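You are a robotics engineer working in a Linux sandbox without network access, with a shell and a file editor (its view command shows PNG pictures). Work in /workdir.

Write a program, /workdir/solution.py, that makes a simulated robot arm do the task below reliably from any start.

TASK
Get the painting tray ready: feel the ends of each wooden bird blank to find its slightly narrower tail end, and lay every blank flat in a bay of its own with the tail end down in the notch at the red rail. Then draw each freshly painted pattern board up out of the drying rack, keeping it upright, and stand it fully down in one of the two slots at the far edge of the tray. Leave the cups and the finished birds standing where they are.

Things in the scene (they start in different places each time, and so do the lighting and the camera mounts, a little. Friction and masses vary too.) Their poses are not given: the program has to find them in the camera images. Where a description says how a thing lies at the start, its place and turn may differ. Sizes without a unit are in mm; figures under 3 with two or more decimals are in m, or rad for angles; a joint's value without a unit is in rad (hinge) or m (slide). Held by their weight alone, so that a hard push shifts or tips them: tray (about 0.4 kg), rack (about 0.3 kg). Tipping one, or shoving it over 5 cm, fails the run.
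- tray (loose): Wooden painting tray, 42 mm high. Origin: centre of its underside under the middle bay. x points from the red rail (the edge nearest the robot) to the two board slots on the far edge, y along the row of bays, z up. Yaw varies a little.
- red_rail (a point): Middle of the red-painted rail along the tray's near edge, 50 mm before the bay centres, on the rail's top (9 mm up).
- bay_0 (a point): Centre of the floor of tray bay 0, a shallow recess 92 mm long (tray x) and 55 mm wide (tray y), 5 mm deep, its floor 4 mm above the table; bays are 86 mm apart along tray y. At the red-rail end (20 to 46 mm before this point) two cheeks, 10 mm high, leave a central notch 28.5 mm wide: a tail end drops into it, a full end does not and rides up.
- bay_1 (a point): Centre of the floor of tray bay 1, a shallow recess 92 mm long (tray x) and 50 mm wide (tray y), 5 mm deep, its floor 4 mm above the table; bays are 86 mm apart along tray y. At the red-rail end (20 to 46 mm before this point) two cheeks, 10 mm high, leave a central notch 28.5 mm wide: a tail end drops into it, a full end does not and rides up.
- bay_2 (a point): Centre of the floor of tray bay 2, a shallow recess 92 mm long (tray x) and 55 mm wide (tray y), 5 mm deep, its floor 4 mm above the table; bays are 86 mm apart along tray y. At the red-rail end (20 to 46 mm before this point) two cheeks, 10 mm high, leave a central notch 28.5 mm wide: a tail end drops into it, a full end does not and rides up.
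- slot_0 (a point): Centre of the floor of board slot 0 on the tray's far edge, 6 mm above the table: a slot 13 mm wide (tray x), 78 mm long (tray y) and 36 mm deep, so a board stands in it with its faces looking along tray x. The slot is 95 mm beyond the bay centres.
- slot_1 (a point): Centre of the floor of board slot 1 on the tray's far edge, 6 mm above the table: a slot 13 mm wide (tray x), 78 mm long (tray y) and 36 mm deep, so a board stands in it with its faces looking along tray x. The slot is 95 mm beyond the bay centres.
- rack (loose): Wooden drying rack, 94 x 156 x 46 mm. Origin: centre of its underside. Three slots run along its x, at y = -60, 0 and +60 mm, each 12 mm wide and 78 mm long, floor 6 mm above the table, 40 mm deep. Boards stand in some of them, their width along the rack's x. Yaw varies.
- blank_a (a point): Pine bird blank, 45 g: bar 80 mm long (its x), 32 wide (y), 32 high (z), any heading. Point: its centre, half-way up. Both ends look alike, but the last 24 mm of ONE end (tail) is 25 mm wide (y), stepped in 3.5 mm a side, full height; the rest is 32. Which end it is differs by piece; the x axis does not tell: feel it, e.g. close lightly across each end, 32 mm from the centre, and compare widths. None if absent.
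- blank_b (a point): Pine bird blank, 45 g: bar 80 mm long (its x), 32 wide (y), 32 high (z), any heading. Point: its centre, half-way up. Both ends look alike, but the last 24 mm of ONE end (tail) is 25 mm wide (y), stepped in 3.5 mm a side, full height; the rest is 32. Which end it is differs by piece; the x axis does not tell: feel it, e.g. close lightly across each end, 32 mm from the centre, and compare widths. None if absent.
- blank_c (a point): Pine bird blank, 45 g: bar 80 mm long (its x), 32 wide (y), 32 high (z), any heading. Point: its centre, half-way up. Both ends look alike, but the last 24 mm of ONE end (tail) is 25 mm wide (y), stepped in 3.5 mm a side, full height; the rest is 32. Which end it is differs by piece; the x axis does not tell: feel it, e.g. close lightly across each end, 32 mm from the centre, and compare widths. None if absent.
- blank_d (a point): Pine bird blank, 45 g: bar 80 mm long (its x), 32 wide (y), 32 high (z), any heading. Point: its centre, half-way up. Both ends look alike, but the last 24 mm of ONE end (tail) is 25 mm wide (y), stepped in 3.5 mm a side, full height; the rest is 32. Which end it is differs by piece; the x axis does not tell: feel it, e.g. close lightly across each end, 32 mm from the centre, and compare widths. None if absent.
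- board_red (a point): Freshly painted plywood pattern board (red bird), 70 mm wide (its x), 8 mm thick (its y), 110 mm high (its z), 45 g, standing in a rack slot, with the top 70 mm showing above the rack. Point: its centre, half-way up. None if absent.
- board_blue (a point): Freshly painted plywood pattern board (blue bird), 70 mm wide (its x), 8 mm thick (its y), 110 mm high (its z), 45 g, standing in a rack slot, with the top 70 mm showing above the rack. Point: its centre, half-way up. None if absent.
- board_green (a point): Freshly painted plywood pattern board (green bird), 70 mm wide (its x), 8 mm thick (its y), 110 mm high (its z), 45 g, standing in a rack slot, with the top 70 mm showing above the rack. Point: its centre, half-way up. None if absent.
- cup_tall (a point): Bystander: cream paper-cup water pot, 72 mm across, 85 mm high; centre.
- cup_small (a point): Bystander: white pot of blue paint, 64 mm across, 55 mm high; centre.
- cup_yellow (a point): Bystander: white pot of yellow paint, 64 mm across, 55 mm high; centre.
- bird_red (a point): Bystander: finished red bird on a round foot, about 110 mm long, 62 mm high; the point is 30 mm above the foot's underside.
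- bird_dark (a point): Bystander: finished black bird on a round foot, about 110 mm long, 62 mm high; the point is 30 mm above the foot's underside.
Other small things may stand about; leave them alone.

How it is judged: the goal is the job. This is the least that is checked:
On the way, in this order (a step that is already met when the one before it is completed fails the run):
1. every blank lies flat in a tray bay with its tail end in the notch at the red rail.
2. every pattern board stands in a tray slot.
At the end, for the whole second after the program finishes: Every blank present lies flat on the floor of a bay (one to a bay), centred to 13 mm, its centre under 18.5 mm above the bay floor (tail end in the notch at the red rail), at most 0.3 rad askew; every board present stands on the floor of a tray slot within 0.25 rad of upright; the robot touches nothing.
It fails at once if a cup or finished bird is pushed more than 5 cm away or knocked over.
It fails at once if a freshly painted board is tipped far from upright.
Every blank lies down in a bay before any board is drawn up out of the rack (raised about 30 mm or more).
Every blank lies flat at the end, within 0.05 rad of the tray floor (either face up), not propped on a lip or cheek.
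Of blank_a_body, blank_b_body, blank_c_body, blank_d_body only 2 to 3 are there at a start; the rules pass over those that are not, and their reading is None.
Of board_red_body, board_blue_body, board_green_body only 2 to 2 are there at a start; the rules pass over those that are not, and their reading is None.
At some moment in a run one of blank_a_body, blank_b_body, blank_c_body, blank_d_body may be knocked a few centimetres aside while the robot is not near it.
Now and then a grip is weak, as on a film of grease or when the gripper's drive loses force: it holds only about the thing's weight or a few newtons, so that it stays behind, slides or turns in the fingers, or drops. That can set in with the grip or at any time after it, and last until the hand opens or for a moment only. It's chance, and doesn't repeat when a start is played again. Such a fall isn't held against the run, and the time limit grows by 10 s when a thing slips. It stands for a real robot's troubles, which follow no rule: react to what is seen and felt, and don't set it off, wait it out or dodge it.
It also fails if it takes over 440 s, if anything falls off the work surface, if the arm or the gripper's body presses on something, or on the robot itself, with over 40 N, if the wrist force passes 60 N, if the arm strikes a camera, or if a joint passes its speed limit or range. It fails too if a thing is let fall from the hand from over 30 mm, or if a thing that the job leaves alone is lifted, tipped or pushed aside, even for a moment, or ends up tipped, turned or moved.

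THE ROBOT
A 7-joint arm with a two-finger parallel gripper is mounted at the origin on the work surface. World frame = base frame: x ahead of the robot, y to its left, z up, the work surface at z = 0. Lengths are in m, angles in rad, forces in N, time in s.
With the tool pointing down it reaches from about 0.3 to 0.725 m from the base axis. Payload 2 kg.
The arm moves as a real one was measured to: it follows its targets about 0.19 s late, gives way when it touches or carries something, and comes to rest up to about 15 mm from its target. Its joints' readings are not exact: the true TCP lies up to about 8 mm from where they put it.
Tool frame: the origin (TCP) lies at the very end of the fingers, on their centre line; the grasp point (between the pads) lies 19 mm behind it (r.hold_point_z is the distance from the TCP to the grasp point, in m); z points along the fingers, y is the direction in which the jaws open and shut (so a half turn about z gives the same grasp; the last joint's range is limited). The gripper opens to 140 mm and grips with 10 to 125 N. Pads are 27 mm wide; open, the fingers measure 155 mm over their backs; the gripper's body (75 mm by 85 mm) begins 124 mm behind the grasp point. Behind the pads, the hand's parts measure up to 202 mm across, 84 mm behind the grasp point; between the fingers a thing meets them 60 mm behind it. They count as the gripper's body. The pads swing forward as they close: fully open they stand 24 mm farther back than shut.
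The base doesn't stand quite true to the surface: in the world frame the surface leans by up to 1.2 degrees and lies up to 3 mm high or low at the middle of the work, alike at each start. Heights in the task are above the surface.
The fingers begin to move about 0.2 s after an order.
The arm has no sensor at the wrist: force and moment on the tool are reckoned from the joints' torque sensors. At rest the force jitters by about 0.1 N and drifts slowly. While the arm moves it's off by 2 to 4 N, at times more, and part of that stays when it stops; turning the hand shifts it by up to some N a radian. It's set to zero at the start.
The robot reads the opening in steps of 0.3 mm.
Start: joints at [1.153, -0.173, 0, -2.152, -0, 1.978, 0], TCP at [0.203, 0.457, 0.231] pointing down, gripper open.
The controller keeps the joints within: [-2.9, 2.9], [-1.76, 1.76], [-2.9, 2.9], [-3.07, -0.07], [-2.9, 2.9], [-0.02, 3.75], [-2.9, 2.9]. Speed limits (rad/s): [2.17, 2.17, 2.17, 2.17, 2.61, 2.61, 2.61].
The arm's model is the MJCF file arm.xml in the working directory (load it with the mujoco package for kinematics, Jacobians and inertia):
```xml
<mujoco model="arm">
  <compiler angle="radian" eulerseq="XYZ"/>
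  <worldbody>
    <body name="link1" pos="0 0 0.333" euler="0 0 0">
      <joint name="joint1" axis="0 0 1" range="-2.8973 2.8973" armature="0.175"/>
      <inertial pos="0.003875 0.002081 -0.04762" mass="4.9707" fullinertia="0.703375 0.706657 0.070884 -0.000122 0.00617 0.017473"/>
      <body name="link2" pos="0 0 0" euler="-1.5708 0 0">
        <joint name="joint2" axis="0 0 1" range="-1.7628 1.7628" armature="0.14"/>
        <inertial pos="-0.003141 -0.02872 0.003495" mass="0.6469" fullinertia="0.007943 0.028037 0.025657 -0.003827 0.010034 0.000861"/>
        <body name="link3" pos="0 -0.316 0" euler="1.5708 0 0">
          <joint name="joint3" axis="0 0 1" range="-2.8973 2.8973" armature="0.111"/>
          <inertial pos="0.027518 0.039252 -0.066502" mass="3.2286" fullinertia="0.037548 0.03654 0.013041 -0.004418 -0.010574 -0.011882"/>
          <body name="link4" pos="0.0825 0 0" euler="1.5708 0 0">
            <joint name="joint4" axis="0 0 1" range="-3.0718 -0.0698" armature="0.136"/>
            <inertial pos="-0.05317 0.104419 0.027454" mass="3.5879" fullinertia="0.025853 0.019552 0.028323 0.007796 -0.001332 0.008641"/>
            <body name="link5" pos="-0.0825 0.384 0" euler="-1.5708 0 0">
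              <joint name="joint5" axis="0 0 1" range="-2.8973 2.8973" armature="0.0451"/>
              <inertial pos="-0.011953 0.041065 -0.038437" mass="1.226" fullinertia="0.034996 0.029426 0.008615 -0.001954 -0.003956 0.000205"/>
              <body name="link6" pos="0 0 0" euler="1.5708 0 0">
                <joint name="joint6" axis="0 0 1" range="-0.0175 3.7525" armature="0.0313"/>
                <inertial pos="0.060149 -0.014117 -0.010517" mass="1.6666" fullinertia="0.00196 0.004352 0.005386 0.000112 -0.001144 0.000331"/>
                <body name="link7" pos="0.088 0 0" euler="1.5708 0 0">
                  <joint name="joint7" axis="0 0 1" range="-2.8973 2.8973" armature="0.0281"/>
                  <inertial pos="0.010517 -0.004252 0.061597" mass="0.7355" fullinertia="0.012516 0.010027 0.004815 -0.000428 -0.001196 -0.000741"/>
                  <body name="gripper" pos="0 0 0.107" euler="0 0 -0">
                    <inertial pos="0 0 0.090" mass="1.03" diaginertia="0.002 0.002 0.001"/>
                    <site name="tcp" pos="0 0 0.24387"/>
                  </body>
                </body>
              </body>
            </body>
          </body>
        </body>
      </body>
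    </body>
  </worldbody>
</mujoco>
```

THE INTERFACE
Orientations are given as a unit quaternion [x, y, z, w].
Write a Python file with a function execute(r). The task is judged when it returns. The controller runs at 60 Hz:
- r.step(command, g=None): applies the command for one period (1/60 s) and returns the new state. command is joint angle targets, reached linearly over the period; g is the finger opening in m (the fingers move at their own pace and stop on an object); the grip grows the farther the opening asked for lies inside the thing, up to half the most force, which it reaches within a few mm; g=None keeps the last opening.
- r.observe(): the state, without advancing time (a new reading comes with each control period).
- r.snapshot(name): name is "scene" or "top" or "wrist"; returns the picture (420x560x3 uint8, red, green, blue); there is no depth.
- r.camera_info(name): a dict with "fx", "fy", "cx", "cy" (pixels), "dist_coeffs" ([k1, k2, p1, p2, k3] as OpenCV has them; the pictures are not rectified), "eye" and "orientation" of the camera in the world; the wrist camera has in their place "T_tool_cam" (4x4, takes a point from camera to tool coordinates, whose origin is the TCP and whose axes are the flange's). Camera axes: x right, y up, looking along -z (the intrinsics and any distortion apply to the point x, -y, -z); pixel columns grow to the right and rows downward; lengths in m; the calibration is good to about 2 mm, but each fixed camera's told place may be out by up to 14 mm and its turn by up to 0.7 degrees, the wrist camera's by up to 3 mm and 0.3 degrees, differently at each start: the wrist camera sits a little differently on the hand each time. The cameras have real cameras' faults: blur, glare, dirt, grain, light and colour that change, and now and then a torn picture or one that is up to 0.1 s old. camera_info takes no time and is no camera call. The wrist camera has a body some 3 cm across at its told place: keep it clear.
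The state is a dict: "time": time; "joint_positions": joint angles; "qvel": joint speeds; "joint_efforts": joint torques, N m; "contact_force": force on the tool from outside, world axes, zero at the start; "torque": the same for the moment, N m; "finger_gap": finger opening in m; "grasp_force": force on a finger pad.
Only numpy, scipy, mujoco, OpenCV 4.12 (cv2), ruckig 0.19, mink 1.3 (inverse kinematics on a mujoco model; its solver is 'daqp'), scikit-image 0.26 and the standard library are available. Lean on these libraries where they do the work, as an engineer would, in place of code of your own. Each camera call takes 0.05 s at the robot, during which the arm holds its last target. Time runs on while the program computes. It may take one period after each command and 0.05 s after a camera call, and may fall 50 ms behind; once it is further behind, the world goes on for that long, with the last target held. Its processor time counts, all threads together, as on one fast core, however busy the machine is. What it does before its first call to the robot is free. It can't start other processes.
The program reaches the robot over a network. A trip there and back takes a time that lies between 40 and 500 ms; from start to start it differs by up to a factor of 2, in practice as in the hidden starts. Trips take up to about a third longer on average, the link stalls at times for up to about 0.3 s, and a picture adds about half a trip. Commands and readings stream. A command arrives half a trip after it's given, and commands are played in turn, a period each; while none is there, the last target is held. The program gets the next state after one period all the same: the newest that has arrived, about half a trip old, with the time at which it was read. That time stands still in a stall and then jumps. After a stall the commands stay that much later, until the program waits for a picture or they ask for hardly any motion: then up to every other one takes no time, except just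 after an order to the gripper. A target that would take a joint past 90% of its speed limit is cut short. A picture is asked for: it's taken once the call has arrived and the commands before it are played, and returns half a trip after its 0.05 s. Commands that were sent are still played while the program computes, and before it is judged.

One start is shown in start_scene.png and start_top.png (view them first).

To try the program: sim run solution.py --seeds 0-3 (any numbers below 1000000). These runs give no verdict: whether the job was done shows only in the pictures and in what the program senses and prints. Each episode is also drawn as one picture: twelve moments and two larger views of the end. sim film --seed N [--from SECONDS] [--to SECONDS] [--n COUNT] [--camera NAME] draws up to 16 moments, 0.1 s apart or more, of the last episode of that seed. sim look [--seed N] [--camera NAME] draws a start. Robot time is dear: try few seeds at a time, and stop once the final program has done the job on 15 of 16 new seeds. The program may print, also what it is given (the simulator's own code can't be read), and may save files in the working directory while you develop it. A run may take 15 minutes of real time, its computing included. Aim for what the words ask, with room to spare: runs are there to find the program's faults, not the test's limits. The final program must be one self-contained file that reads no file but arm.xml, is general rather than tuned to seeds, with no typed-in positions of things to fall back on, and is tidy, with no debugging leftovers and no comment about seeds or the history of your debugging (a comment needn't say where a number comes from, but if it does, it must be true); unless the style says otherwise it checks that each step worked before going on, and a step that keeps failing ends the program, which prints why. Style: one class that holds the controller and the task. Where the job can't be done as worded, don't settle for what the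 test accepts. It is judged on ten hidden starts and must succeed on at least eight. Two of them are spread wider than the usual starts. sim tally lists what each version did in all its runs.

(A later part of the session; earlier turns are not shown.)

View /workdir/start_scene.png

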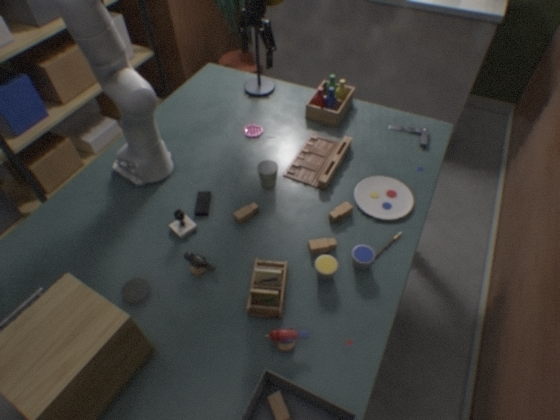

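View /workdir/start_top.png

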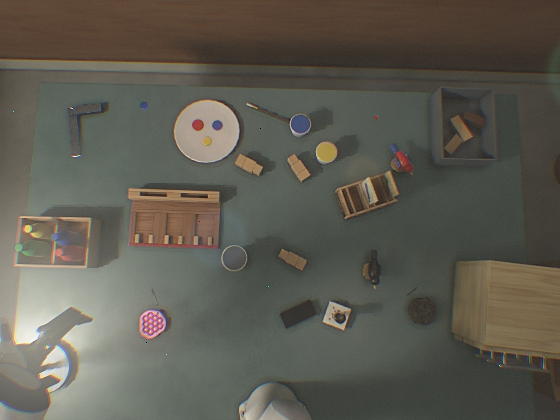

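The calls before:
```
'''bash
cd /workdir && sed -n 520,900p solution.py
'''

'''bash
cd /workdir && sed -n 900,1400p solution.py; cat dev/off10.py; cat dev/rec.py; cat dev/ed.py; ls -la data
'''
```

```text
        mask = np.zeros(view.rgb.shape[:2], np.uint8)
        for shape, T in things:
            for box in shape.boxes:
                corners = np.array(np.meshgrid(*box)).reshape(3, -1).T
                if transform(np.linalg.inv(view.T) @ T, corners)[:, 2].min() > 2 * MM:
                    cv2.fillConvexPoly(mask, cv2.convexHull(self.project(view, T, corners).round().astype(np.int32)), 1)
        return cv2.dilate(mask, np.ones((2 * margin + 1,) * 2, np.uint8)) > 0

    def rectify(self, view, image, height):
        """An image as a map of the plane at a height above the table; zero outside the picture."""
        a, b, c = self.plane
        to_world = np.array([[0, CELL, MAP_CORNER[0]], [CELL, 0, MAP_CORNER[1]],
                             [c * CELL, b * CELL, a + (b, c) @ MAP_CORNER + height], [0, 0, 1]])
        return cv2.warpPerspective(image.astype(np.float32), view.K @ (np.linalg.inv(view.T) @ to_world)[:3],
                                   MAP_SIZE[::-1], flags=cv2.INTER_LINEAR | cv2.WARP_INVERSE_MAP)

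    def colours(self, view):
        """How much each pixel looks like wood (0 to 1), and whether it looks like the bare table."""
        rgb = cv2.GaussianBlur(view.rgb, (0, 0), 1.0)
        total = rgb.sum(2) + 20
        teal, blue = (rgb[..., 1] - rgb[..., 0]) / total, (rgb[..., 2] - rgb[..., 1]) / total
        middle = np.s_[20:240:3, 100:460:3] if view.hand else np.s_[130:340:3, 130:430:3]
        sample = teal[middle] >= np.median(teal[middle])
        table_teal, table_blue, table_total = (np.median(a[middle][sample]) for a in (teal, blue, total))
        saturation = np.clip((785 - cv2.GaussianBlur(np.maximum(total, table_total), (0, 0), 6)) / 350, 0.3, 1)
        wood = np.clip((table_teal + table_blue - teal - blue) / (0.09 * saturation) - 0.6, 0, 1)
        wood *= (teal - table_teal > -0.33) & (blue - table_blue < -0.012)
        table = (teal > 0.5 * table_teal) & (np.abs(blue - table_blue) < 0.05) & (total > 0.3 * table_total)
        return wood, table

    # ------------------------------------------------------------------ the scene

    def on_table(self, x, y, yaw=0.0, height=0.0):
        """A pose parallel to the table, at a height above it."""
        _, b, c = self.plane
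        return twist([x, y, self.plane @ (1, x, y) + height, c, -b, 0]) @ pose(yaw=yaw)

    def level(self, T):
        """The same place and heading, parallel to the table."""
        return self.on_table(*T[:2, 3], heading(T), self.height(T))

    def height(self, T):
        return T[2, 3] - self.plane @ (1, *T[:2, 3])

    def note_table_point(self, T):
        """Refits the table's plane with one more point that lies on it."""
        self.heights.append(T[:3, 3])
        points = np.array(self.heights)
        weight = 0.3    # the tray's slope counts like heights measured this far apart
        rows = np.vstack([np.c_[np.ones(len(points)), points[:, :2]], weight * np.eye(3)[1:]])
        self.plane = np.linalg.lstsq(rows, np.r_[points[:, 2], -weight * self.tray[:2, 2]], rcond=None)[0]

    def seat(self, bay):
        return self.tray @ pose(1 * MM, BAY_Y[bay], BAY_FLOOR)

    def stand(self, slot):
        """A board's pose in a tray slot, turned so that the camera is over the tray when holding it."""
        return self.tray @ pose(SLOT_X, SLOT_Y[slot], SLOT_FLOOR, np.sign(SLOT_Y[slot]) * np.pi / 2)

    def in_rack(self, slot):
        return self.rack @ pose(0, RACK_Y[slot], SLOT_FLOOR)

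    def things(self, without=None):
        """Shapes and poses of the job's things that are standing or lying somewhere."""
        found = [(BLANK, T) for T in self.loose] + [(BLANK, self.seat(bay)) for bay in self.filled_bays]
        found += [(BOARD, self.in_rack(slot)) for slot in self.racked]
        found += [(BOARD, self.stand(slot)) for slot in self.filled_slots]
        found = [(shape, T) for shape, T in found if without is None or distance(T, without) > 20 * MM]
        return found + [(shape, T) for shape, T in ((TRAY, self.tray), (RACK, self.rack)) if T is not None]

    def footprint(self, T, x, y, margin=0.0):
        """Mask of the map's cells in a rectangle given in a thing's frame."""
        local = (self.cells - T[:2, 3]) @ pose(yaw=heading(T))[:2, :2]
        return np.all(np.abs(local - (np.mean(x), np.mean(y))) <= np.ptp([x, y], axis=1) / 2 + margin, axis=2)

    def height_map(self, without=None):
        heights = self.bystanders.copy()
        for shape, T in self.things(without):
            for x, y, z in shape.boxes:
                inside = self.footprint(T, x, y, 1 * MM)
                heights[inside] = np.maximum(heights[inside], max(self.height(T), 0) + z[1])
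        return heights

    def sight_lines(self, view, blanks):
        """Per layer of the map: 1 where a picture shows a bystander, -1 where it shows the table, else 0."""
        things = [(shape, T) for shape, T in self.things() if shape is not BLANK] + [(BLANK, T) for T in blanks]
        wood, table = self.colours(view)
        known = self.silhouette(view, things + ([(view.hand, view.tool)] if view.hand else []), 3)
        known |= self.silhouette(view, things, 9) & (cv2.dilate(wood, np.ones((5, 5))) > 0.5)
        other = cv2.morphologyEx((~table & ~known).astype(np.uint8), cv2.MORPH_OPEN, np.ones((3, 3)))
        other = cv2.morphologyEx(other, cv2.MORPH_CLOSE, cv2.getStructuringElement(cv2.MORPH_ELLIPSE, (11, 11)))
        vote = np.where(known, 0, np.where(cv2.dilate(other, np.ones((3, 3))), 1, -1))
        return np.array([self.rectify(view, vote, level) for level, _ in LAYERS])

    def map_bystanders(self, extra=()):
        """Heights of all that is neither table nor part of the job: space that no picture sees through."""
        votes = np.array([*self.sightings, *extra])
        taken = (votes.max(0) > 0.5) & (votes.min(0) > -0.5)
        for shape, T in self.things():
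            for x, y, _ in shape.boxes[:2]:
                taken[:, self.footprint(T, x, y, 4 * MM)] = False
        self.bystanders[:] = 0
        for layer, (_, top) in zip(taken, LAYERS):
            self.bystanders[cv2.morphologyEx(layer.astype(np.uint8), cv2.MORPH_OPEN, np.ones((3, 3))) > 0] = top
        self.bystanders *= remove_small_objects(self.bystanders > 0, max_size=40)

    def rectangles(self, wood, size, yaws, count, least):
        """Best places for a rectangle of wood with none around it, as poses on the table."""
        n = int((np.hypot(*size) / 2 + 20 * MM) / CELL)
        grid = CELL * (np.dstack(np.indices((2 * n + 1,) * 2)) - n)
        scores = []
        for yaw in yaws:
            outside = (np.abs(grid @ pose(yaw=yaw)[:2, :2]) - np.array(size) / 2).max(2)
            inner, ring = outside < -1.5 * MM, (outside > 4 * MM) & (outside < 14 * MM)
            scores.append(cv2.filter2D(wood, -1, inner / inner.sum() - ring / ring.sum(), borderType=cv2.BORDER_CONSTANT))
        radius = np.linalg.norm(self.cells, axis=2)
        best = np.max(scores, axis=0) * ((radius > REACH[0] - 0.03) & (radius < REACH[1] + 0.03))
        found = []
        while len(found) < count and best.max() > least:
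            i, j = np.unravel_index(best.argmax(), MAP_SIZE)
            T = self.on_table(*self.cells[i, j], yaws[np.argmax([s[i, j] for s in scores])])
            found.append(T)
            best[self.footprint(T, (-size[0] / 2, size[0] / 2), (-size[1] / 2, size[1] / 2), 8 * MM)] = 0
        return found

    def wood_map(self, view, height, hidden):
        return self.rectify(view, self.colours(view)[0] * ~self.silhouette(view, hidden, 1), height)

    def locate(self, view, shape, guess, span, turn, others=(), tilt=0.004):
        """Searches for a thing that stands level, then fits its place, height and heading."""
        rough = self.search(view, shape, guess, span, turn, others).T
        return self.fit(view, shape, rough, [5 * MM, 5 * MM, 4 * MM, tilt, tilt, 0.05], others)

    def on_tray(self, T):
        x, y = offset(self.tray, T)[:2]
        return -66 * MM < x < 121 * MM and abs(y) < 143 * MM

    def locate_blank(self, view, guess, span=12 * MM, turn=0.2):
        """The best fit of a blank lying either way round; if that is poor, also propped up or on its side."""
        others = self.things(without=guess)
        ways = (guess, guess @ HALF_TURN)
        best = max((self.locate(view, BLANK, T, span, turn, others) for T in ways), key=lambda fit: fit.support)
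        if self.on_tray(guess) or 0.45 < best.support < 0.8:
            for T in ways:
                tries = [(T @ twist([0, 0, 0, 0, pitch, 0]), np.eye(4)) for pitch in (-0.15, 0, 0.15) if self.on_tray(guess)]
                for start, lie in tries + [(T, ON_ITS_SIDE)]:
                    axes = (0, 2) if lie is ON_ITS_SIDE else (0, 1)
                    rough = self.search(view, BLANK, start @ lie, span, turn, others, axes).T
                    fit = self.fit(view, BLANK, rough, [5 * MM] * 3 + [0.06 if tries else 0.01] * 3, others)
                    if fit.support > best.support + 0.03:
                        best = SimpleNamespace(T=fit.T @ np.linalg.inv(lie), support=fit.support)
        return best

    def blanks_in(self, view, on_tray=False):
        """Fits of the loose blanks that a picture shows on the table or, if asked, astray on the tray."""
        fixed = [(shape, T) for shape, T in self.things() if not any(T is loose for loose in self.loose)]
        wood, floor = self.colours(view)[0], 0.0
        if on_tray:     # blanks are paler than the tray's floor
            redness = (view.rgb[..., 0] - view.rgb[..., 1]) / (view.rgb[..., 0] + 20)
            usual = np.percentile(redness[self.silhouette(view, [(TRAY, self.tray)], 0)], 70)
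            wood, floor = wood * np.clip((0.92 - redness / usual) / 0.15, 0, 1), 9 * MM
            fixed = [(SLOT_BLOCK if shape is TRAY else shape, T) for shape, T in fixed]
        wood = self.rectify(view, wood * ~self.silhouette(view, fixed, 1), floor + 26 * MM)
        low, high = sorted((self.rack[1, 3], self.tray[1, 3]))
        guesses = self.rectangles(wood, (BLANK_LENGTH, BLANK_WIDTH), np.arange(0, np.pi, np.pi / 18), 9, 0.35)
        fits = [self.locate_blank(view, pose(z=floor) @ T, 10 * MM, 0.15) for T in guesses
                if low - 0.15 < T[1, 3] < high + 0.19 and self.on_tray(T) == on_tray]
        return [fit for fit in fits if fit.support > 0.7 and self.whole_in(view, fit.T)]

    def whole_in(self, view, blank):
        """Whether most of a blank's top is in sight, so that its fit can be trusted."""
        top = BLANK.points[:, 2] > BLANK_WIDTH - 0.1 * MM
        return top[self.visible(view, BLANK, blank, self.things(without=blank))].sum() > 0.7 * top.sum()

    def align_wrist_camera(self, views):
        """Shifts the wrist camera's told mount so that the fingertips appear where they are."""
        fits = [self.fit(view, view.hand, view.tool, [3 * MM] * 3 + [0] * 3, reaches=(6, 4, 3, 2, 1.5)) for view in views]
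        shifts = [offset(view.tool, fit.T)[:3] for view, fit in zip(views, fits) if fit.support > 0.6]
        if not shifts:
            raise RuntimeError("the wrist camera does not show the fingertips clearly")
        self.mount = pose(*-np.median(shifts, axis=0)) @ self.mount
        for view in views:
            view.T = view.tool @ self.mount

    def align_top_camera(self, view):
        """Turns and shifts the top camera's told pose so that tray and rack appear where they are."""
        pairs = []
        for shape, T in ((TRAY, self.tray), (RACK, self.rack)):
            rough = self.search(view, shape, T, 36 * MM, 0.03, self.things()[:-2]).T
            pairs.append((self.fit(view, shape, rough, [5 * MM, 5 * MM, 0, 0, 0, 0.01]).T[:3, 3], T[:3, 3]))
        (seen_a, true_a), (seen_b, true_b) = pairs
        seen, true = complex(*(seen_b - seen_a)[:2]), complex(*(true_b - true_a)[:2])
        lift = (abs(true / seen) - 1) * view.T[2, 3]
        eye = view.T[:3, 3]
        middle = eye + ((seen_a + seen_b) / 2 - eye) * abs(true / seen) + (0, 0, lift)
        correction = pose(*(true_a + true_b) / 2, np.angle(true / seen)) @ pose(*-middle) @ pose(z=lift)
        if abs(true / seen - 1) < 0.04:
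            self.top_correction = correction @ self.top_correction
            view.T = correction @ view.T
            return True
        return False

    def view_from_above(self, x, y):
        """A wrist picture from survey height, with the camera about over a place."""
        place = np.array([x + 0.05, y])
        radius = np.linalg.norm(place)
        self.travel(self.on_table(*place * np.clip(radius, 0.35, 0.69) / radius, 0.0, SURVEY_HEIGHT) @ DOWN, WIDE_OPEN)
        self.rest()
        return self.look()

    def find_fixture(self, name, shapes, guesses):
        """Looks at each rough place in turn until the wrist camera recognises the tray or the rack."""
        for guess in guesses * 2:
            view = self.view_from_above(*guess[:2, 3])
            fit = max((self.locate(view, shape, guess, 44 * MM, 0.2) for shape in shapes), key=lambda f: f.support)
            if fit.support > 0.55:
                return view, fit.T
        raise RuntimeError(f"the {name} was not found")

    def survey(self):
        """Finds tray, rack, boards, blanks and bystanders."""
        top = self.look("top")
        trays = self.rectangles(self.wood_map(top, 15 * MM, []), (0.164, 0.262), np.arange(-0.8, 0.81, 0.08), 2, 0.2)
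        tray_view, tray = self.find_fixture("tray", [TRAY], [T @ pose(-28 * MM) for T in trays])
        racks = self.rectangles(self.wood_map(top, RACK_TOP, [(TRAY, tray)]), (0.094, 0.156),
                                np.arange(-np.pi / 2, np.pi / 2, np.pi / 24), 4, 0.1)
        racks = sorted((self.search(top, RACK, T, 24 * MM, 0.2) for T in racks), key=lambda found: -found.score)
        between = (tray[1, 3] + racks[0].T[1, 3]) / 2 if racks else 0.0
        views = [tray_view, self.view_from_above(0.40, between + 0.05), self.view_from_above(0.62, between)]
        rack_view, rack = self.find_fixture("rack", FULL_RACKS.values(), [found.T for found in racks[:3]])
        views.append(rack_view)

        self.align_wrist_camera(views)
        boards = self.find_boards(views, rack)
        self.tray = self.locate(tray_view, TRAY, tray, 6 * MM, 0.0, tilt=0.02).T
        self.note_table_point(self.tray)
        self.rack = self.locate(rack_view, FULL_RACKS[boards], self.on_table(*rack[:2, 3], heading(rack)), 6 * MM, 0.0).T
        self.note_table_point(self.rack)
        self.racked = set(boards)
        found = [self.blanks_in(view) for view in views]
        self.add_blanks(sum(found, []))
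        if self.align_top_camera(top):
            views.append(top)
            found.append(self.blanks_in(top))
            self.follow_up(found[-1])
        self.sightings = [self.sight_lines(view, self.loose + [fit.T for fit in fits]) for view, fits in zip(views, found)]
        self.map_bystanders()
        self.blank_count = int(np.clip(len(self.loose), 2, len(BAY_Y)))
        self.say(f"found the tray, the rack with boards in slots {sorted(self.racked)}, and {len(self.loose)} blanks")

    def find_boards(self, views, rack):
        """The pair of rack slots with boards in them that explains the pictures best."""
        outlines = [sum(self.search(view, BOARD, rack @ pose(0, y, SLOT_FLOOR), 8 * MM, 0.0, [(RACK, rack)]).score
                        for view in views) for y in RACK_Y]

        def evidence(boards):
            tops = sum(self.search(view, FULL_RACKS[boards], rack, 8 * MM, 0.0).score for view in views)
            return tops + 0.5 * sum(outlines[slot] for slot in boards)

        return max(FULL_RACKS, key=evidence)

    def add_blanks(self, fits, total=len(BAY_Y)):
        """Notes the best fits as loose blanks, until there are so many blanks in all."""
        for fit in sorted(fits, key=lambda fit: -fit.support):
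            if len(self.loose) + len(self.filled_bays) < total and all(distance(fit.T, T) > 30 * MM for T in self.loose):
                self.loose.append(fit.T)

    def follow_up(self, hints):
        """Looks with the wrist camera wherever the top camera shows a blank that is not yet known."""
        for hint in hints:
            if hint.support > 0.75 and all(distance(hint.T, T) > 30 * MM for T in self.loose):
                self.add_blanks(self.blanks_in(self.view_from_above(*hint.T[:2, 3])))

    # ------------------------------------------------------------------ keeping clear

    def clearance(self, heights, places, gap):
        """Least sideways room between the upright hand, at each of the tool poses, and what stands around."""
        near = (heights > 0) & (np.linalg.norm(self.cells - places[0][:2, 3], axis=2) < 0.22)
        cells, tops, room = self.cells[near], heights[near], 0.05
        for T in places:
            local = np.abs((cells - T[:2, 3]) @ pose(yaw=heading(T))[:2, :2])
            for level, half_x, half_y in hand_profile(gap):
                beyond = local[tops > self.height(T) + swing(gap) + level - 2 * MM] - (half_x, half_y)
                room = np.min(np.linalg.norm(np.maximum(beyond, 0), axis=1) + np.minimum(beyond.max(1), 0), initial=room)
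        return room

    def travel(self, goal, opening):
        """Takes the empty hand to a pose, crossing the table above everything on it."""
        here = self.tool_pose(self.q)
        if self.height(here) < TRAVEL_HEIGHT - 5 * MM:
            self.move(pose(z=TRAVEL_HEIGHT - self.height(here)) @ here)
        self.opening = opening
        self.move(goal)

    def route(self, start, end):
        """Points along the best of a few ways between two places, and the tool height that each needs."""
        heights = self.height_map()
        heights[self.bystanders > 0] += 30 * MM
        for T in self.loose:    # they may have been knocked since they were seen
            near = np.linalg.norm(self.cells - T[:2, 3], axis=2) < 0.09
            heights[near] = np.maximum(heights[near], BLANK_WIDTH)
        load = transform(self.held.T, self.held.shape.points)
        rings = [(-load[:, 2].max(), np.hypot(*load[:, :2].T).max())]
        rings += [(level, np.hypot(x, y)) for level, x, y in hand_profile(self.held.width)]
        needed = np.zeros(MAP_SIZE, np.float32)
        for level, size in rings:
            disc = cv2.getStructuringElement(cv2.MORPH_ELLIPSE, (2 * round((size + 9 * MM) / CELL) + 1,) * 2)
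            needed = np.maximum(needed, cv2.dilate(heights, disc) - level + HEADROOM)

        side = np.array([start[1] - end[1], end[0] - start[0]]) / (np.linalg.norm(end - start) + 1e-9)
        vias = [start + u * (end - start) + s * side for u in (0.3, 0.5, 0.7) for s in np.arange(-0.2, 0.21, 0.05)]
        options = []
        for corners in [[start, end]] + [[start, via, end] for via in vias if 0.35 < np.linalg.norm(via) < 0.7]:
            legs = [np.linspace(a, b, 2 + int(np.linalg.norm(b - a) / 0.01)) for a, b in zip(corners, corners[1:])]
            points = np.vstack([legs[0][:1]] + [leg[1:] for leg in legs])
            needs = needed[tuple(np.clip(((points - MAP_CORNER) / CELL).round().astype(int), 0, np.array(MAP_SIZE) - 1).T)]
            cost = needs.max() + needs.mean() + 0.0006 * len(points) + 0.006 * len(legs)
            options.append(SimpleNamespace(cost=cost, points=points, needs=needs, corner=len(legs[0]) - 1))
        return min(options, key=lambda option: option.cost)

    def carry(self, goal, check=True):
        """Takes the load to a pose, never higher than the way needs, so that a slip has little way to fall.

        A blank is checked by eye after lifting and before climbing again. Returns False if the load slips.
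        """
        here = self.tool_pose(self.q)
        way = self.route(here[:2, 3], goal[:2, 3])
        check = check and self.held.shape is BLANK
        needs, last = way.needs, len(way.needs) - 1
        valley, _ = label(needs < min(needs.max() - 25 * MM, needs.min() + 5 * MM))
        low = np.flatnonzero(valley == np.argmax(np.bincount(valley, valley > 0))) if valley.any() else []
        cuts = sorted({0, last, *((low[0], low[-1]) if len(low) > 8 else ())})
        for a, b in zip(cuts, cuts[1:]):
            now = self.tool_pose(self.q)
            z = max(needs[a:b + 1].max(), self.height(goal) if b == last else 0.0)
            climb = z - self.height(now)
            if not self.grip_is_sound() or (check and a > 0 and climb > 0 and not self.load_stays()):
                return False
            if not self.move(pose(z=climb) @ now, SLOW) or (check and a == 0 and not self.load_stays()):
                return False
            for i in sorted({b, way.corner} & set(range(a + 1, b + 1))):
                yaw = heading(goal if i == last else here)
                if not self.move(self.on_table(*way.points[i], yaw, z) @ DOWN, CARRY):
                    return False
        return self.move(goal, SLOW)

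    # ------------------------------------------------------------------ handling

    def over(self, T, tip_height, gap=0.0):
        """Tool pose that points down at a thing, the fingertips at a height above its underside."""
        return self.level(T) @ pose(z=tip_height - swing(gap)) @ DOWN

    @staticmethod
    def facing(T):
        """The pose itself or, where the wrist cannot turn that far, the same half turned."""
        return T if abs(wrist_angle(T)) < WRIST_RANGE else T @ HALF_TURN

    def descend(self, goal):
        """Lowers the open hand around a thing; backs off if the fingers land on something."""
        here = self.tool_pose(self.q)
        above = pose(z=min(45 * MM, here[2, 3] - goal[2, 3])) @ goal
        self.move(above)
        self.settle(1.5 * MM)
        if self.move(goal, SLOW, guarded=True):
            self.rest()
            if self.tool_pose()[2, 3] - goal[2, 3] < 4 * MM:
                self.settle(0.8 * MM)
                return True
        self.say("the fingers met something on the way down")
        self.move(above, SLOW)
        return False

    def grasp(self, shape, T, width):
        """Closes on a thing whose pose is T; the pads centre and square it."""
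        gap = self.fingers(width - SQUEEZE)
        if abs(gap - width) > 2.5 * MM:
            self.say(f"the fingers closed to {gap / MM:.1f} mm, not {width / MM:.0f} mm")
            self.fingers(width + 13 * MM)
            return False
        d = offset(self.tool_pose() @ DOWN, T)
        in_hand = DOWN @ pose(d[0], 0, d[2], np.round(d[5] / (np.pi / 2)) * np.pi / 2)
```

```text
        in_hand = DOWN @ pose(d[0], 0, d[2], np.round(d[5] / (np.pi / 2)) * np.pi / 2)
        self.held = SimpleNamespace(shape=shape, T=in_hand, width=width)
        return True

    def release(self, opening):
        self.held = None
        self.fingers(opening)

    def load_in_place(self, view):
        """Whether the load still sits in the fingers as it was grasped: a board is felt, a blank also seen."""
        if not self.grip_is_sound() or self.held.shape is BOARD:
            return self.grip_is_sound()
        expected = view.tool @ self.held.T
        fit = self.fit(view, BLANK, expected, [2 * MM, 1 * MM, 2 * MM, 0.003, 0.02, 0.003], self.things())
        return fit.support > 0.5 and np.all(np.abs(offset(expected, fit.T)) < [4 * MM, 4 * MM, 5 * MM, 0.1, 0.06, 0.1])

    def load_stays(self):
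        """Stops to check the load; a second picture settles a doubt."""
        self.rest()
        return any(self.load_in_place(self.look()) for _ in range(2))

    def lower_load(self, goal):
        """Lowers the load until it bears on something, and returns how far above the goal it stopped."""
        self.move(pose(z=-7 * MM) @ goal, CREEP, guarded=True)
        self.rest(0.1)
        self.relax()
        return self.tool_pose()[2, 3] - goal[2, 3]

    def line_up(self, target, hover):
        """Brings the load exactly over its place in the tray; target() gives that from the tray's pose.

        Returns the tool pose that puts the load there, or None if the load has slipped.
        """
        goal = None
        for _ in range(TRIES):
            self.settle(0.6 * MM)
            view = self.look()
            if not (self.load_in_place(view) or self.load_stays()):
                return None
            others = self.things()[:-2] + [(self.held.shape, view.tool @ self.held.T)]
            fit = self.locate(view, TRAY, self.tray, 10 * MM, 0.03, others, tilt=0.01)
            if fit.support < 0.45:
                continue
            self.tray = fit.T
            above = self.level(target() @ pose(z=hover)) @ np.linalg.inv(self.held.T)
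            goal = pose(z=-hover) @ above
            if np.all(np.abs(offset(above, view.tool)[[0, 1, 5]]) < [1.2 * MM, 0.7 * MM, 0.012]):
                return goal
            self.move(above, SLOW)
        if goal is None:
            raise RuntimeError("the tray cannot be made out from above its place")
        self.settle(0.6 * MM)
        return goal

    # ------------------------------------------------------------------ blanks

    def inspect_blank(self, guess):
        """Looks closely at the first loose blank, from where the hand will come down; None if it is gone."""
        for _ in range(3):
            self.travel(self.over(self.facing(self.on_table(*guess[:2, 3], heading(guess))), TRAVEL_HEIGHT), 80 * MM)
            self.rest(0.1)
            view = self.look()
            fit = self.locate_blank(view, guess)
            if fit.support > 0.65:
                self.loose[0] = fit.T
                if self.lies_on_table(fit.T):
                    self.note_table_point(fit.T)
                self.map_bystanders([self.sight_lines(view, self.loose)])
                return fit.T
            moved = [f.T for f in self.blanks_in(view, on_tray=self.on_tray(guess))
                     if all(distance(f.T, T) > 30 * MM for T in self.loose[1:])]
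            guess = self.loose[0] = min(moved, key=lambda T: distance(T, guess), default=guess)
        return None

    def lies_on_table(self, blank):
        return not self.on_tray(blank) and self.height(blank) < 7 * MM

    def feel_width(self):
        """Closes lightly, first on a full end's width and then, if nothing is met, on a tail's."""
        for width in (BLANK_WIDTH, TAIL_WIDTH):
            gap = self.fingers(width - TOUCH)
            if gap > width - TOUCH / 2:
                break
        self.fingers(BLANK_OPENING)
        return gap

    def feel_ends(self, blank):
        """Widths of the end at -x and the end at +x, or None if the fingers could not get there."""
        ends = [self.over(blank @ pose(x), BLANK_TIP_HEIGHT, BLANK_WIDTH) for x in (-FEEL_OFFSET, FEEL_OFFSET)]
        self.move(self.over(blank @ pose(-FEEL_OFFSET), TRAVEL_HEIGHT))
        if not self.descend(ends[0]):
            return None
        widths = [self.feel_width()]
        self.move(ends[1], SLOW)
        self.settle(0.8 * MM)
        widths.append(self.feel_width())
        self.say(f"the ends feel {widths[0] / MM:.1f} and {widths[1] / MM:.1f} mm wide")
        return widths

    def room_to_feel(self, heights, blank):
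        places = [self.over(blank @ pose(x), BLANK_TIP_HEIGHT, BLANK_WIDTH) for x in (0, -FEEL_OFFSET, FEEL_OFFSET)]
        return self.clearance(heights, places, BLANK_OPENING)

    def free_place(self, heights, near):
        """The nearest pose on the table with ample room for a blank and the hand all round it."""
        room = cv2.distanceTransform((heights == 0).astype(np.uint8), cv2.DIST_L2, 5) * CELL
        room_high = cv2.distanceTransform((heights < 0.07).astype(np.uint8), cv2.DIST_L2, 5) * CELL
        radius = np.linalg.norm(self.cells, axis=2)
        cost = np.linalg.norm(self.cells - near[:2, 3], axis=2) - 20 * np.minimum(np.minimum(room, room_high - 0.03), 0.075)
        cost[(radius < 0.38) | (radius > 0.66) | (np.abs(self.cells[..., 1]) > 0.4)] = np.inf
        return self.on_table(*self.cells[np.unravel_index(cost.argmin(), MAP_SIZE)])

    def set_aside(self):
        """Lays the held blank on a free part of the table, where it can be taken afresh."""
        here = self.tool_pose()
        spot = self.free_place(self.height_map(), here)
        places = [spot @ pose(yaw=heading(here @ self.held.T) + turn) for turn in sorted(np.arange(-3, 3.1, 0.5), key=abs)]
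        place = next(T for T in places
                     if max(abs(wrist_angle(T)), abs(wrist_angle(T @ np.linalg.inv(self.held.T)))) < WRIST_RANGE - 0.4)
        goal = place @ np.linalg.inv(self.held.T)
        self.carry(pose(z=HEADROOM) @ goal, check=False)
        laid = self.holding()
        if laid:
            self.lower_load(goal)
            self.loose.insert(0, place)
        self.release(self.held.width + 10 * MM)
        if not laid:
            self.say("the blank has slipped from the fingers")
            self.review_blanks()

    def move_into_the_open(self, heights, blank):
        """Takes a hemmed-in blank by whichever grip has most room and sets it aside."""
        grips = [(blank @ pose(x * MM), BLANK_WIDTH, BLANK_OPENING - 2 * MM) for x in (0, 10, 20)]
        grips.append((blank @ pose(yaw=np.pi / 2), BLANK_LENGTH, LENGTHWISE_OPENING))
        rooms = [self.clearance(heights, [self.over(T, 17 * MM, width)], gap) for T, width, gap in grips]
        grip, width, opening = grips[int(np.argmax(np.minimum(rooms, 6 * MM)))]
        if max(rooms) < -4 * MM:
            self.say("there is no room for the fingers at this blank")
            return
        grip = min(grip, grip @ HALF_TURN, key=lambda T: abs(wrist_angle(T)))
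        self.travel(self.over(grip, TRAVEL_HEIGHT), opening)
        self.rest()
        fit = self.locate(self.look(), BLANK, blank, 6 * MM, 0.05, self.things(without=blank))
        seen = fit.T @ np.linalg.inv(blank)
        if fit.support > 0.5 and self.descend(self.over(seen @ grip, 17 * MM, width)) and self.grasp(BLANK, fit.T, width):
            self.loose.pop(0)
            self.set_aside()

    def roll_over(self, blank):
        """Rolls a blank that lies on its side past the tipping point, holding it by its ends."""
        spot = self.free_place(self.height_map(without=blank), blank)
        if distance(spot, blank) > 15 * MM:
            self.move_into_the_open(self.height_map(without=blank), blank)
            return
        grip = min((self.level(blank) @ pose(yaw=turn) for turn in (-np.pi / 2, np.pi / 2)), key=lambda T: abs(wrist_angle(T)))

        def leaning(angle, height):
            return grip @ twist([0, 0, height, 0, angle, 0]) @ pose(z=-3 * MM - swing(BLANK_LENGTH)) @ DOWN

        self.travel(self.over(grip, TRAVEL_HEIGHT), LENGTHWISE_OPENING)
        self.move(leaning(-ROLL / 2, TRAVEL_HEIGHT - 20 * MM))
        if self.descend(leaning(-ROLL / 2, BLANK_WIDTH / 2)) and self.grasp(BLANK, blank, BLANK_LENGTH):
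            on_edge = BLANK_WIDTH / 2 * (np.cos(ROLL) + np.sin(ROLL))
            if all(self.move(leaning(angle, on_edge + HEADROOM), SLOW) for angle in (-ROLL / 2, ROLL / 2)):
                self.lower_load(leaning(ROLL / 2, on_edge + 3 * MM))
            self.release(LENGTHWISE_OPENING)
        self.travel(self.over(grip, TRAVEL_HEIGHT), LENGTHWISE_OPENING)

    def lay_blank(self):
        """One try at getting the first loose blank a step nearer to its bay."""
        blank = self.inspect_blank(self.loose[0])
        if blank is None:
            self.say("the blank is not where it was seen")
            self.add_blanks(self.blanks_in(self.view_from_above(*self.loose.pop(0)[:2, 3])))
            return
        heights = self.height_map(without=blank)
        if not self.lies_on_table(blank) or self.room_to_feel(heights, blank) < 3 * MM:
            self.say("this blank cannot be felt where it lies; moving it into the open")
            self.move_into_the_open(heights, blank)
            return
        self.opening = BLANK_OPENING
        grip = self.facing(blank)
        widths = self.feel_ends(grip)
        if widths is None:
            return
        if min(widths) > BLANK_WIDTH - 1.5 * MM:
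            self.say("the blank lies on its side")
            self.roll_over(blank)
            return
        if not TAIL_WIDTH - TOUCH / 2 < min(widths) < max(widths) - 4 * MM:
            return
        felt = grip if widths[0] < widths[1] else grip @ HALF_TURN
        self.move(self.over(grip, BLANK_TIP_HEIGHT, BLANK_WIDTH), SLOW)
        self.settle(1.0 * MM)
        fit = self.locate(self.look(), BLANK, felt, 4 * MM, 0.03, self.things(without=felt))
        if fit.support > 0.45 and distance(fit.T, felt) < 3 * MM and self.grasp(BLANK, fit.T, BLANK_WIDTH):
            self.loose.pop(0)
            self.put_in_bay()

    def put_in_bay(self):
        """Lays the held blank in the farthest empty bay that the wrist can turn it for."""
        bays = [bay for bay in range(len(BAY_Y)) if bay not in self.filled_bays
                and abs(wrist_angle(self.seat(bay) @ np.linalg.inv(self.held.T))) < WRIST_RANGE + 0.08]
        if not bays:
            self.say("the wrist cannot turn this blank far enough; setting it aside")
            self.set_aside()
            return
        bay = bays[-1]
        hover = 20 * MM
        if self.carry(pose(z=hover) @ self.level(self.seat(bay)) @ np.linalg.inv(self.held.T)):
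            for _ in range(TRIES):
                goal = self.line_up(lambda: self.seat(bay), hover)
                if goal is None:
                    break
                short = self.lower_load(goal)
                if short < 4 * MM and self.holding():
                    self.release(BLANK_WIDTH + 8 * MM)
                    self.filled_bays.add(bay)
                    self.say(f"laid a blank in bay {bay}")
                    return
                self.say(f"the blank stopped {short / MM:.1f} mm above the bay's floor")
                self.move(pose(z=hover) @ goal, SLOW)
        if self.holding():
            self.say("the blank has shifted in the fingers or will not go in; setting it aside")
            self.set_aside()
        else:
            self.say("the blank has slipped from the fingers")
            self.release(BLANK_OPENING)
            self.review_blanks()

    def seated(self, view, bay):
        """Whether the picture shows a blank lying flat in a bay with its tail in the notch."""
        seat = self.seat(bay) @ pose(z=-2 * MM)
        others = self.things(without=seat)
        rough = self.search(view, BLANK, seat, 10 * MM, 0.2, others).T
        fit = self.fit(view, BLANK, rough, [4 * MM, 2 * MM, 3 * MM, 0.02, 0.05, 0.03], others)
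        d = np.abs(offset(seat, fit.T))
        return fit.support > 0.7 and np.all(d < [8 * MM, 9 * MM, 4.5 * MM, 0.07, 0.06, 0.22])

    def review_blanks(self):
        """Checks the bays, and searches tray and table for blanks that are still loose."""
        expected = self.filled_bays
        views = [self.view_from_above(*self.tray[:2, 3])]
        fit = self.locate(views[0], TRAY, self.tray, 20 * MM, 0.08, self.things()[:-2], tilt=0.01)
        if fit.support > 0.45:
            self.tray = fit.T
        self.filled_bays = {bay for bay in range(len(BAY_Y))
                            if self.seated(views[0], bay) or bay in expected and self.seated(self.look(), bay)}
        between = (self.tray[1, 3] + self.rack[1, 3]) / 2
        views += [self.view_from_above(0.40, between + 0.05), self.view_from_above(0.62, between)]
        self.loose = []
        self.add_blanks([fit for view in views for fit in self.blanks_in(view)])
        if len(self.loose) + len(self.filled_bays) < self.blank_count:
            beyond = self.view_from_above(*self.rack[:2, 3])
            self.add_blanks(self.blanks_in(views[0], on_tray=True) + self.blanks_in(beyond), self.blank_count)

    def lay_blanks(self):
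        """Lays all loose blanks in bays, and looks again until none is left."""
        for _ in range(3 * TRIES + 3):
            if not self.loose:
                self.review_blanks()
                if not self.loose:
                    break
            heights = [self.height_map(without=T) for T in self.loose]
            rooms = [min(self.room_to_feel(h, T), 6 * MM) for h, T in zip(heights, self.loose)]
            self.loose.insert(0, self.loose.pop(int(np.argmax(rooms))))
            self.lay_blank()
        if self.loose or len(self.filled_bays) < self.blank_count:
            raise RuntimeError(f"only {len(self.filled_bays)} blanks could be laid in bays")

    # ------------------------------------------------------------------ boards

    def grip_board(self, board, span):
        """With the open fingers either side of a standing board: centres them on its width and closes."""
        for _ in range(3):
            view = self.look()
            upright = view.tool @ DOWN @ pose(*offset(view.tool @ DOWN, board)[:3])
            others = self.things(without=board)
            rough = max((self.search(view, BOARD, upright @ pose(y=y * MM), span, 0.0, others, axes=(0, 2))
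                         for y in (-3, -1.5, 0, 1.5, 3)), key=lambda found: found.score)
            board = self.fit(view, BOARD, rough.T, [3 * MM, 2 * MM, 2 * MM, 0.02, 0, 0.01], others).T
            miss = offset(view.tool @ DOWN, board)
            if abs(miss[0]) < 5 * MM:
                break
            self.move(self.tool_pose(self.q) @ pose(miss[0]), SLOW)
            self.settle(0.8 * MM)
        return self.grasp(BOARD, board, BOARD_THICKNESS)

    def take_board(self, rack_slot):
        """Grasps the board that stands in a rack slot."""
        turn = min(np.eye(4), HALF_TURN, key=lambda T: abs(wrist_angle(self.in_rack(rack_slot) @ T)))
        self.travel(self.over(self.in_rack(rack_slot) @ turn @ pose(20 * MM), TRAVEL_HEIGHT), BOARD_OPENING)
        self.rest(0.1)
        fit = self.locate(self.look(), rack_shape(self.racked), self.rack, 10 * MM, 0.04)
        if fit.support < 0.45:
            return False
        self.rack = fit.T
        board = self.in_rack(rack_slot) @ turn
        self.move(self.over(board, TRAVEL_HEIGHT - 15 * MM))
        if self.descend(self.over(board, BOARD_TIP_HEIGHT, BOARD_THICKNESS)) and self.grip_board(board, 5 * MM):
            self.racked.remove(rack_slot)
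            return True
        return False

    def regrip_board(self):
        """Stands a slipping board on what is under it, and takes it again at full depth."""
        self.say("the board is slipping in the fingers; taking it again")
        here = self.tool_pose(self.q)
        board = here @ self.held.T
        under = self.height_map()[self.footprint(board, (-33 * MM, 33 * MM), (-2 * MM, 2 * MM))].max()
        deep = pose(z=under + BOARD_TIP_HEIGHT - self.height(here)) @ here
        slots = [self.in_rack(k) for k in range(len(RACK_Y))] + [self.stand(k) for k in range(len(SLOT_Y))]
        if any(distance(board, slot) < 3 * MM for slot in slots):
            deep = pose(z=SLOT_FLOOR - under) @ deep
        if self.height(deep) < self.height(here):
            self.lower_load(pose(z=4 * MM) @ deep)
        for _ in range(TRIES):
            self.release(20 * MM)
            if self.height(deep) < self.height(self.tool_pose(self.q)) and not self.move(deep, CREEP, guarded=True):
                self.move(pose(z=18 * MM) @ self.tool_pose(self.q), CREEP)
            self.settle(1.0 * MM)
            here = self.tool_pose(self.q)
            if not self.grip_board(here @ DOWN @ pose(z=-BOARD_TIP_HEIGHT), 10 * MM):
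                return False
            if self.grip_is_sound():
                break
            deep = pose(z=max(-14 * MM, BOARD_TIP_HEIGHT - self.height(here))) @ here
        return True

    def insert_board(self, slot):
        """Takes the held board to a tray slot and lowers it to the floor. Returns whether it is in."""
        hover = SLOT_TOP - SLOT_FLOOR + HEADROOM
        if not self.carry(pose(z=hover) @ self.level(self.stand(slot)) @ np.linalg.inv(self.held.T)):
            return False
        for shift in (0.0, 0.0, 3 * MM, -3 * MM):
            goal = self.line_up(lambda: self.stand(slot) @ pose(shift), hover)
            if goal is None:
                return False
            short = self.lower_load(goal)
            if short < (SLOT_TOP - SLOT_FLOOR) / 2:
                self.release(20 * MM)
                return True
            if not self.grip_is_sound():
                return False
            self.say(f"the board stopped {short / MM:.0f} mm above the slot's floor")
            self.move(pose(z=hover) @ goal, SLOW)
        return False

    def board_stands(self, slot):
        """Looks from above whether a board stands fully down in a tray slot."""
        self.travel(self.over(self.stand(slot), TRAVEL_HEIGHT), 80 * MM)
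        self.rest(0.1)
        for _ in range(2):
            view, others = self.look(), self.things(without=self.stand(slot))
            rough = self.search(view, BOARD, self.stand(slot), 8 * MM, 0.0, others)
            fit = self.fit(view, BOARD, rough.T, [3 * MM, 3 * MM, 4 * MM, 0.05, 0.01, 0.03], others)
            if fit.support > 0.45 and abs(offset(self.stand(slot), fit.T)[2]) < 10 * MM:
                return True
        return False

    def move_board(self, rack_slot, slot):
        for _ in range(2 * TRIES):
            if self.held is None and not self.take_board(rack_slot):
                continue
            placed = self.insert_board(slot)
            if not placed and self.holding() and self.regrip_board():
                continue
            self.held = None
            if distance(self.tool_pose(), self.in_rack(rack_slot)) < 15 * MM:
                self.say("the board has stayed behind in the rack")
                self.racked.add(rack_slot)
            elif self.board_stands(slot):
                self.filled_slots.add(slot)
                self.say(f"stood a board in slot {slot}")
                return
            else:
                raise RuntimeError(f"the board does not stand in slot {slot} and is no longer in the fingers")
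        raise RuntimeError(f"a board could not be moved to slot {slot}")

    def stand_boards(self):
        """Takes the board nearer to the tray first, so that none is carried over the other."""
        for slot in (1, 0):
            self.move_board(min(self.racked, key=lambda k: distance(self.in_rack(k), self.tray)), slot)

    def run(self):
        try:
            self.survey()
            self.lay_blanks()
            self.stand_boards()
            self.lay_blanks()
            self.say("the tray is ready")
        except RuntimeError as error:
            self.say(f"stopped: {error}")


def execute(r):
    TrayRobot(r).run()
import sys; sys.path.insert(0,'dev')
from pics import *
import glob
O=[]
for f in sys.argv[1:] or sorted(glob.glob('data/run_*.pkl'))[1:]+sorted(glob.glob('data/inj_*.pkl')):
    D=pickle.load(open(f,'rb')); b=TrayRobot(Fake(D['info'],D['pics'][0]['state'])); it=iter(range(1,99))
    def mk(i): b.state=D['pics'][i]['state']; return b.make_view(D['pics'][i]['name'],D['pics'][i]['pic'])
    b.look=lambda n:mk(0); b.view_from_above=lambda x,y:mk(next(it)); b.survey()
    print(f,b.plane*1000,show(b.tray),show(b.rack),[round(b.height(T)*1000,1) for T in b.loose],[round(b.room_to_feel(b.height_map(T),T)*1000) for T in b.loose])
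    v=mk(0); a=np.dstack([b.rectify(v,v.rgb[...,k],.05) for k in(2,1,0)]).clip(0,255).astype('u1')
    h=cv2.applyColorMap((b.height_map()*2100).clip(0,255).astype('u1'),cv2.COLORMAP_TURBO)
    O.append(np.hstack([x[::-1,::-1] for x in(a,h)]))
if len(O)%2: O.append(O[0]*0)
cv2.imwrite('m.png',np.vstack([np.hstack(O[i:i+2]) for i in range(0,len(O),2)]))
import pickle, sys, os, numpy as np, time, traceback
exec(open('solution.py').read())
np.set_printoptions(precision=1,suppress=True,linewidth=200)
class Rec(TrayRobot):
    def __init__(s,r):
        s.pics=[]; s.log=[]; s.ev=[]; s.fits=[]; super().__init__(r)
    def tick(s,*a):
        super().tick(*a); t=s.state; s.log.append(np.r_[t['time'],s.q,t['joint_positions'],t['contact_force'],t['finger_gap'],t['grasp_force'],s.opening])
    def make_view(s,name,pic):
        v=super().make_view(name,pic); v.n=len(s.pics)
        s.pics.append(dict(name=name,pic=pic,state=s.state,who=[f.name for f in traceback.extract_stack()[-5:-2]],
            ctx=pickle.dumps({k:getattr(s,k) for k in('mount','top_correction','plane','tray','rack','loose','filled_bays','racked','filled_slots','heights')}),
            held=None if s.held is None else ('BLANK' if s.held.shape is BLANK else 'BOARD',s.held.T,s.held.width)))
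        return v
    def fit(s,view,shape,guess,*a,**k):
        f=super().fit(view,shape,guess,*a,**k); nm=[n for n in('TRAY','RACK','BLANK','BOARD') if globals()[n] is shape]
        s.fits.append((view.n,nm[0] if nm else 'hand',guess,f.T,f.support,[x.name for x in traceback.extract_stack()[-4:-1]])); return f
    def lower_load(s,goal):
        x=super().lower_load(goal); s.ev.append((s.state['time'],'lower',offset(goal,s.tool_pose())*1000)); return x
    def say(s,t): super().say(t); s.ev.append((s.state['time'],t))
    def lay_blank(s):
        s.cnt=getattr(s,'cnt',0)+1
        if s.cnt>int(open('dev/maxtries').read()): raise RuntimeError('dev limit')
        super().lay_blank()
def execute(r):
    b=Rec(r)
    try: b.run()
    finally:
        fn='data/run_%d.pkl'%(time.time()*100%1e9); print(fn)
        pickle.dump(dict(pics=b.pics,log=np.array(b.log),ev=b.ev,fits=b.fits,info=b.cameras,by=b.bystanders),open(fn,'wb'))
def edit(*pairs,fn='/workdir/solution.py'):
    s=open(fn).read()
    for a,b in pairs:
        if isinstance(a,tuple):
            assert s.count(a[0])==1,(s.count(a[0]),a[0]); i=s.index(a[0]); j=s.index(a[1],i+1); s=s[:i]+b+s[j:]
        else:
            assert s.count(a)==1,(s.count(a),a); s=s.replace(a,b)
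    open(fn,'w').write(s)
total 309980
drwxr-xr-x 2 agent agent     4096 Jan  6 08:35 .
drwxr-xr-x 5 agent agent     4096 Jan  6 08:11 ..
-rw-r--r-- 1 agent agent  1103054 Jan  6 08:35 ba.pk
-rw-r--r-- 1 agent agent 31972146 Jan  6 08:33 inj_922441433.pkl
-rw-r--r-- 1 agent agent 36347145 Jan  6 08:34 inj_922444237.pkl
-rw-r--r-- 1 agent agent 13160360 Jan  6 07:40 p1.pkl
-rw-r--r-- 1 agent agent  9659947 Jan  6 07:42 p2.pkl
-rw-r--r-- 1 agent agent  8669866 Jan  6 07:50 p3.pkl
-rw-r--r-- 1 agent agent 28373482 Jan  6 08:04 run_922268527.pkl
-rw-r--r-- 1 agent agent 21040075 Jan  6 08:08 run_922291365.pkl
-rw-r--r-- 1 agent agent 32910213 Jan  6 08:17 run_922343777.pkl
-rw-r--r-- 1 agent agent 22403640 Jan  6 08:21 run_922367068.pkl
-rw-r--r-- 1 agent agent 30696672 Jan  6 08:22 run_922374016.pkl
-rw-r--r-- 1 agent agent 32061259 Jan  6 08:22 run_922375649.pkl
-rw-r--r-- 1 agent agent 48990307 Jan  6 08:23 run_922382950.pkl
```

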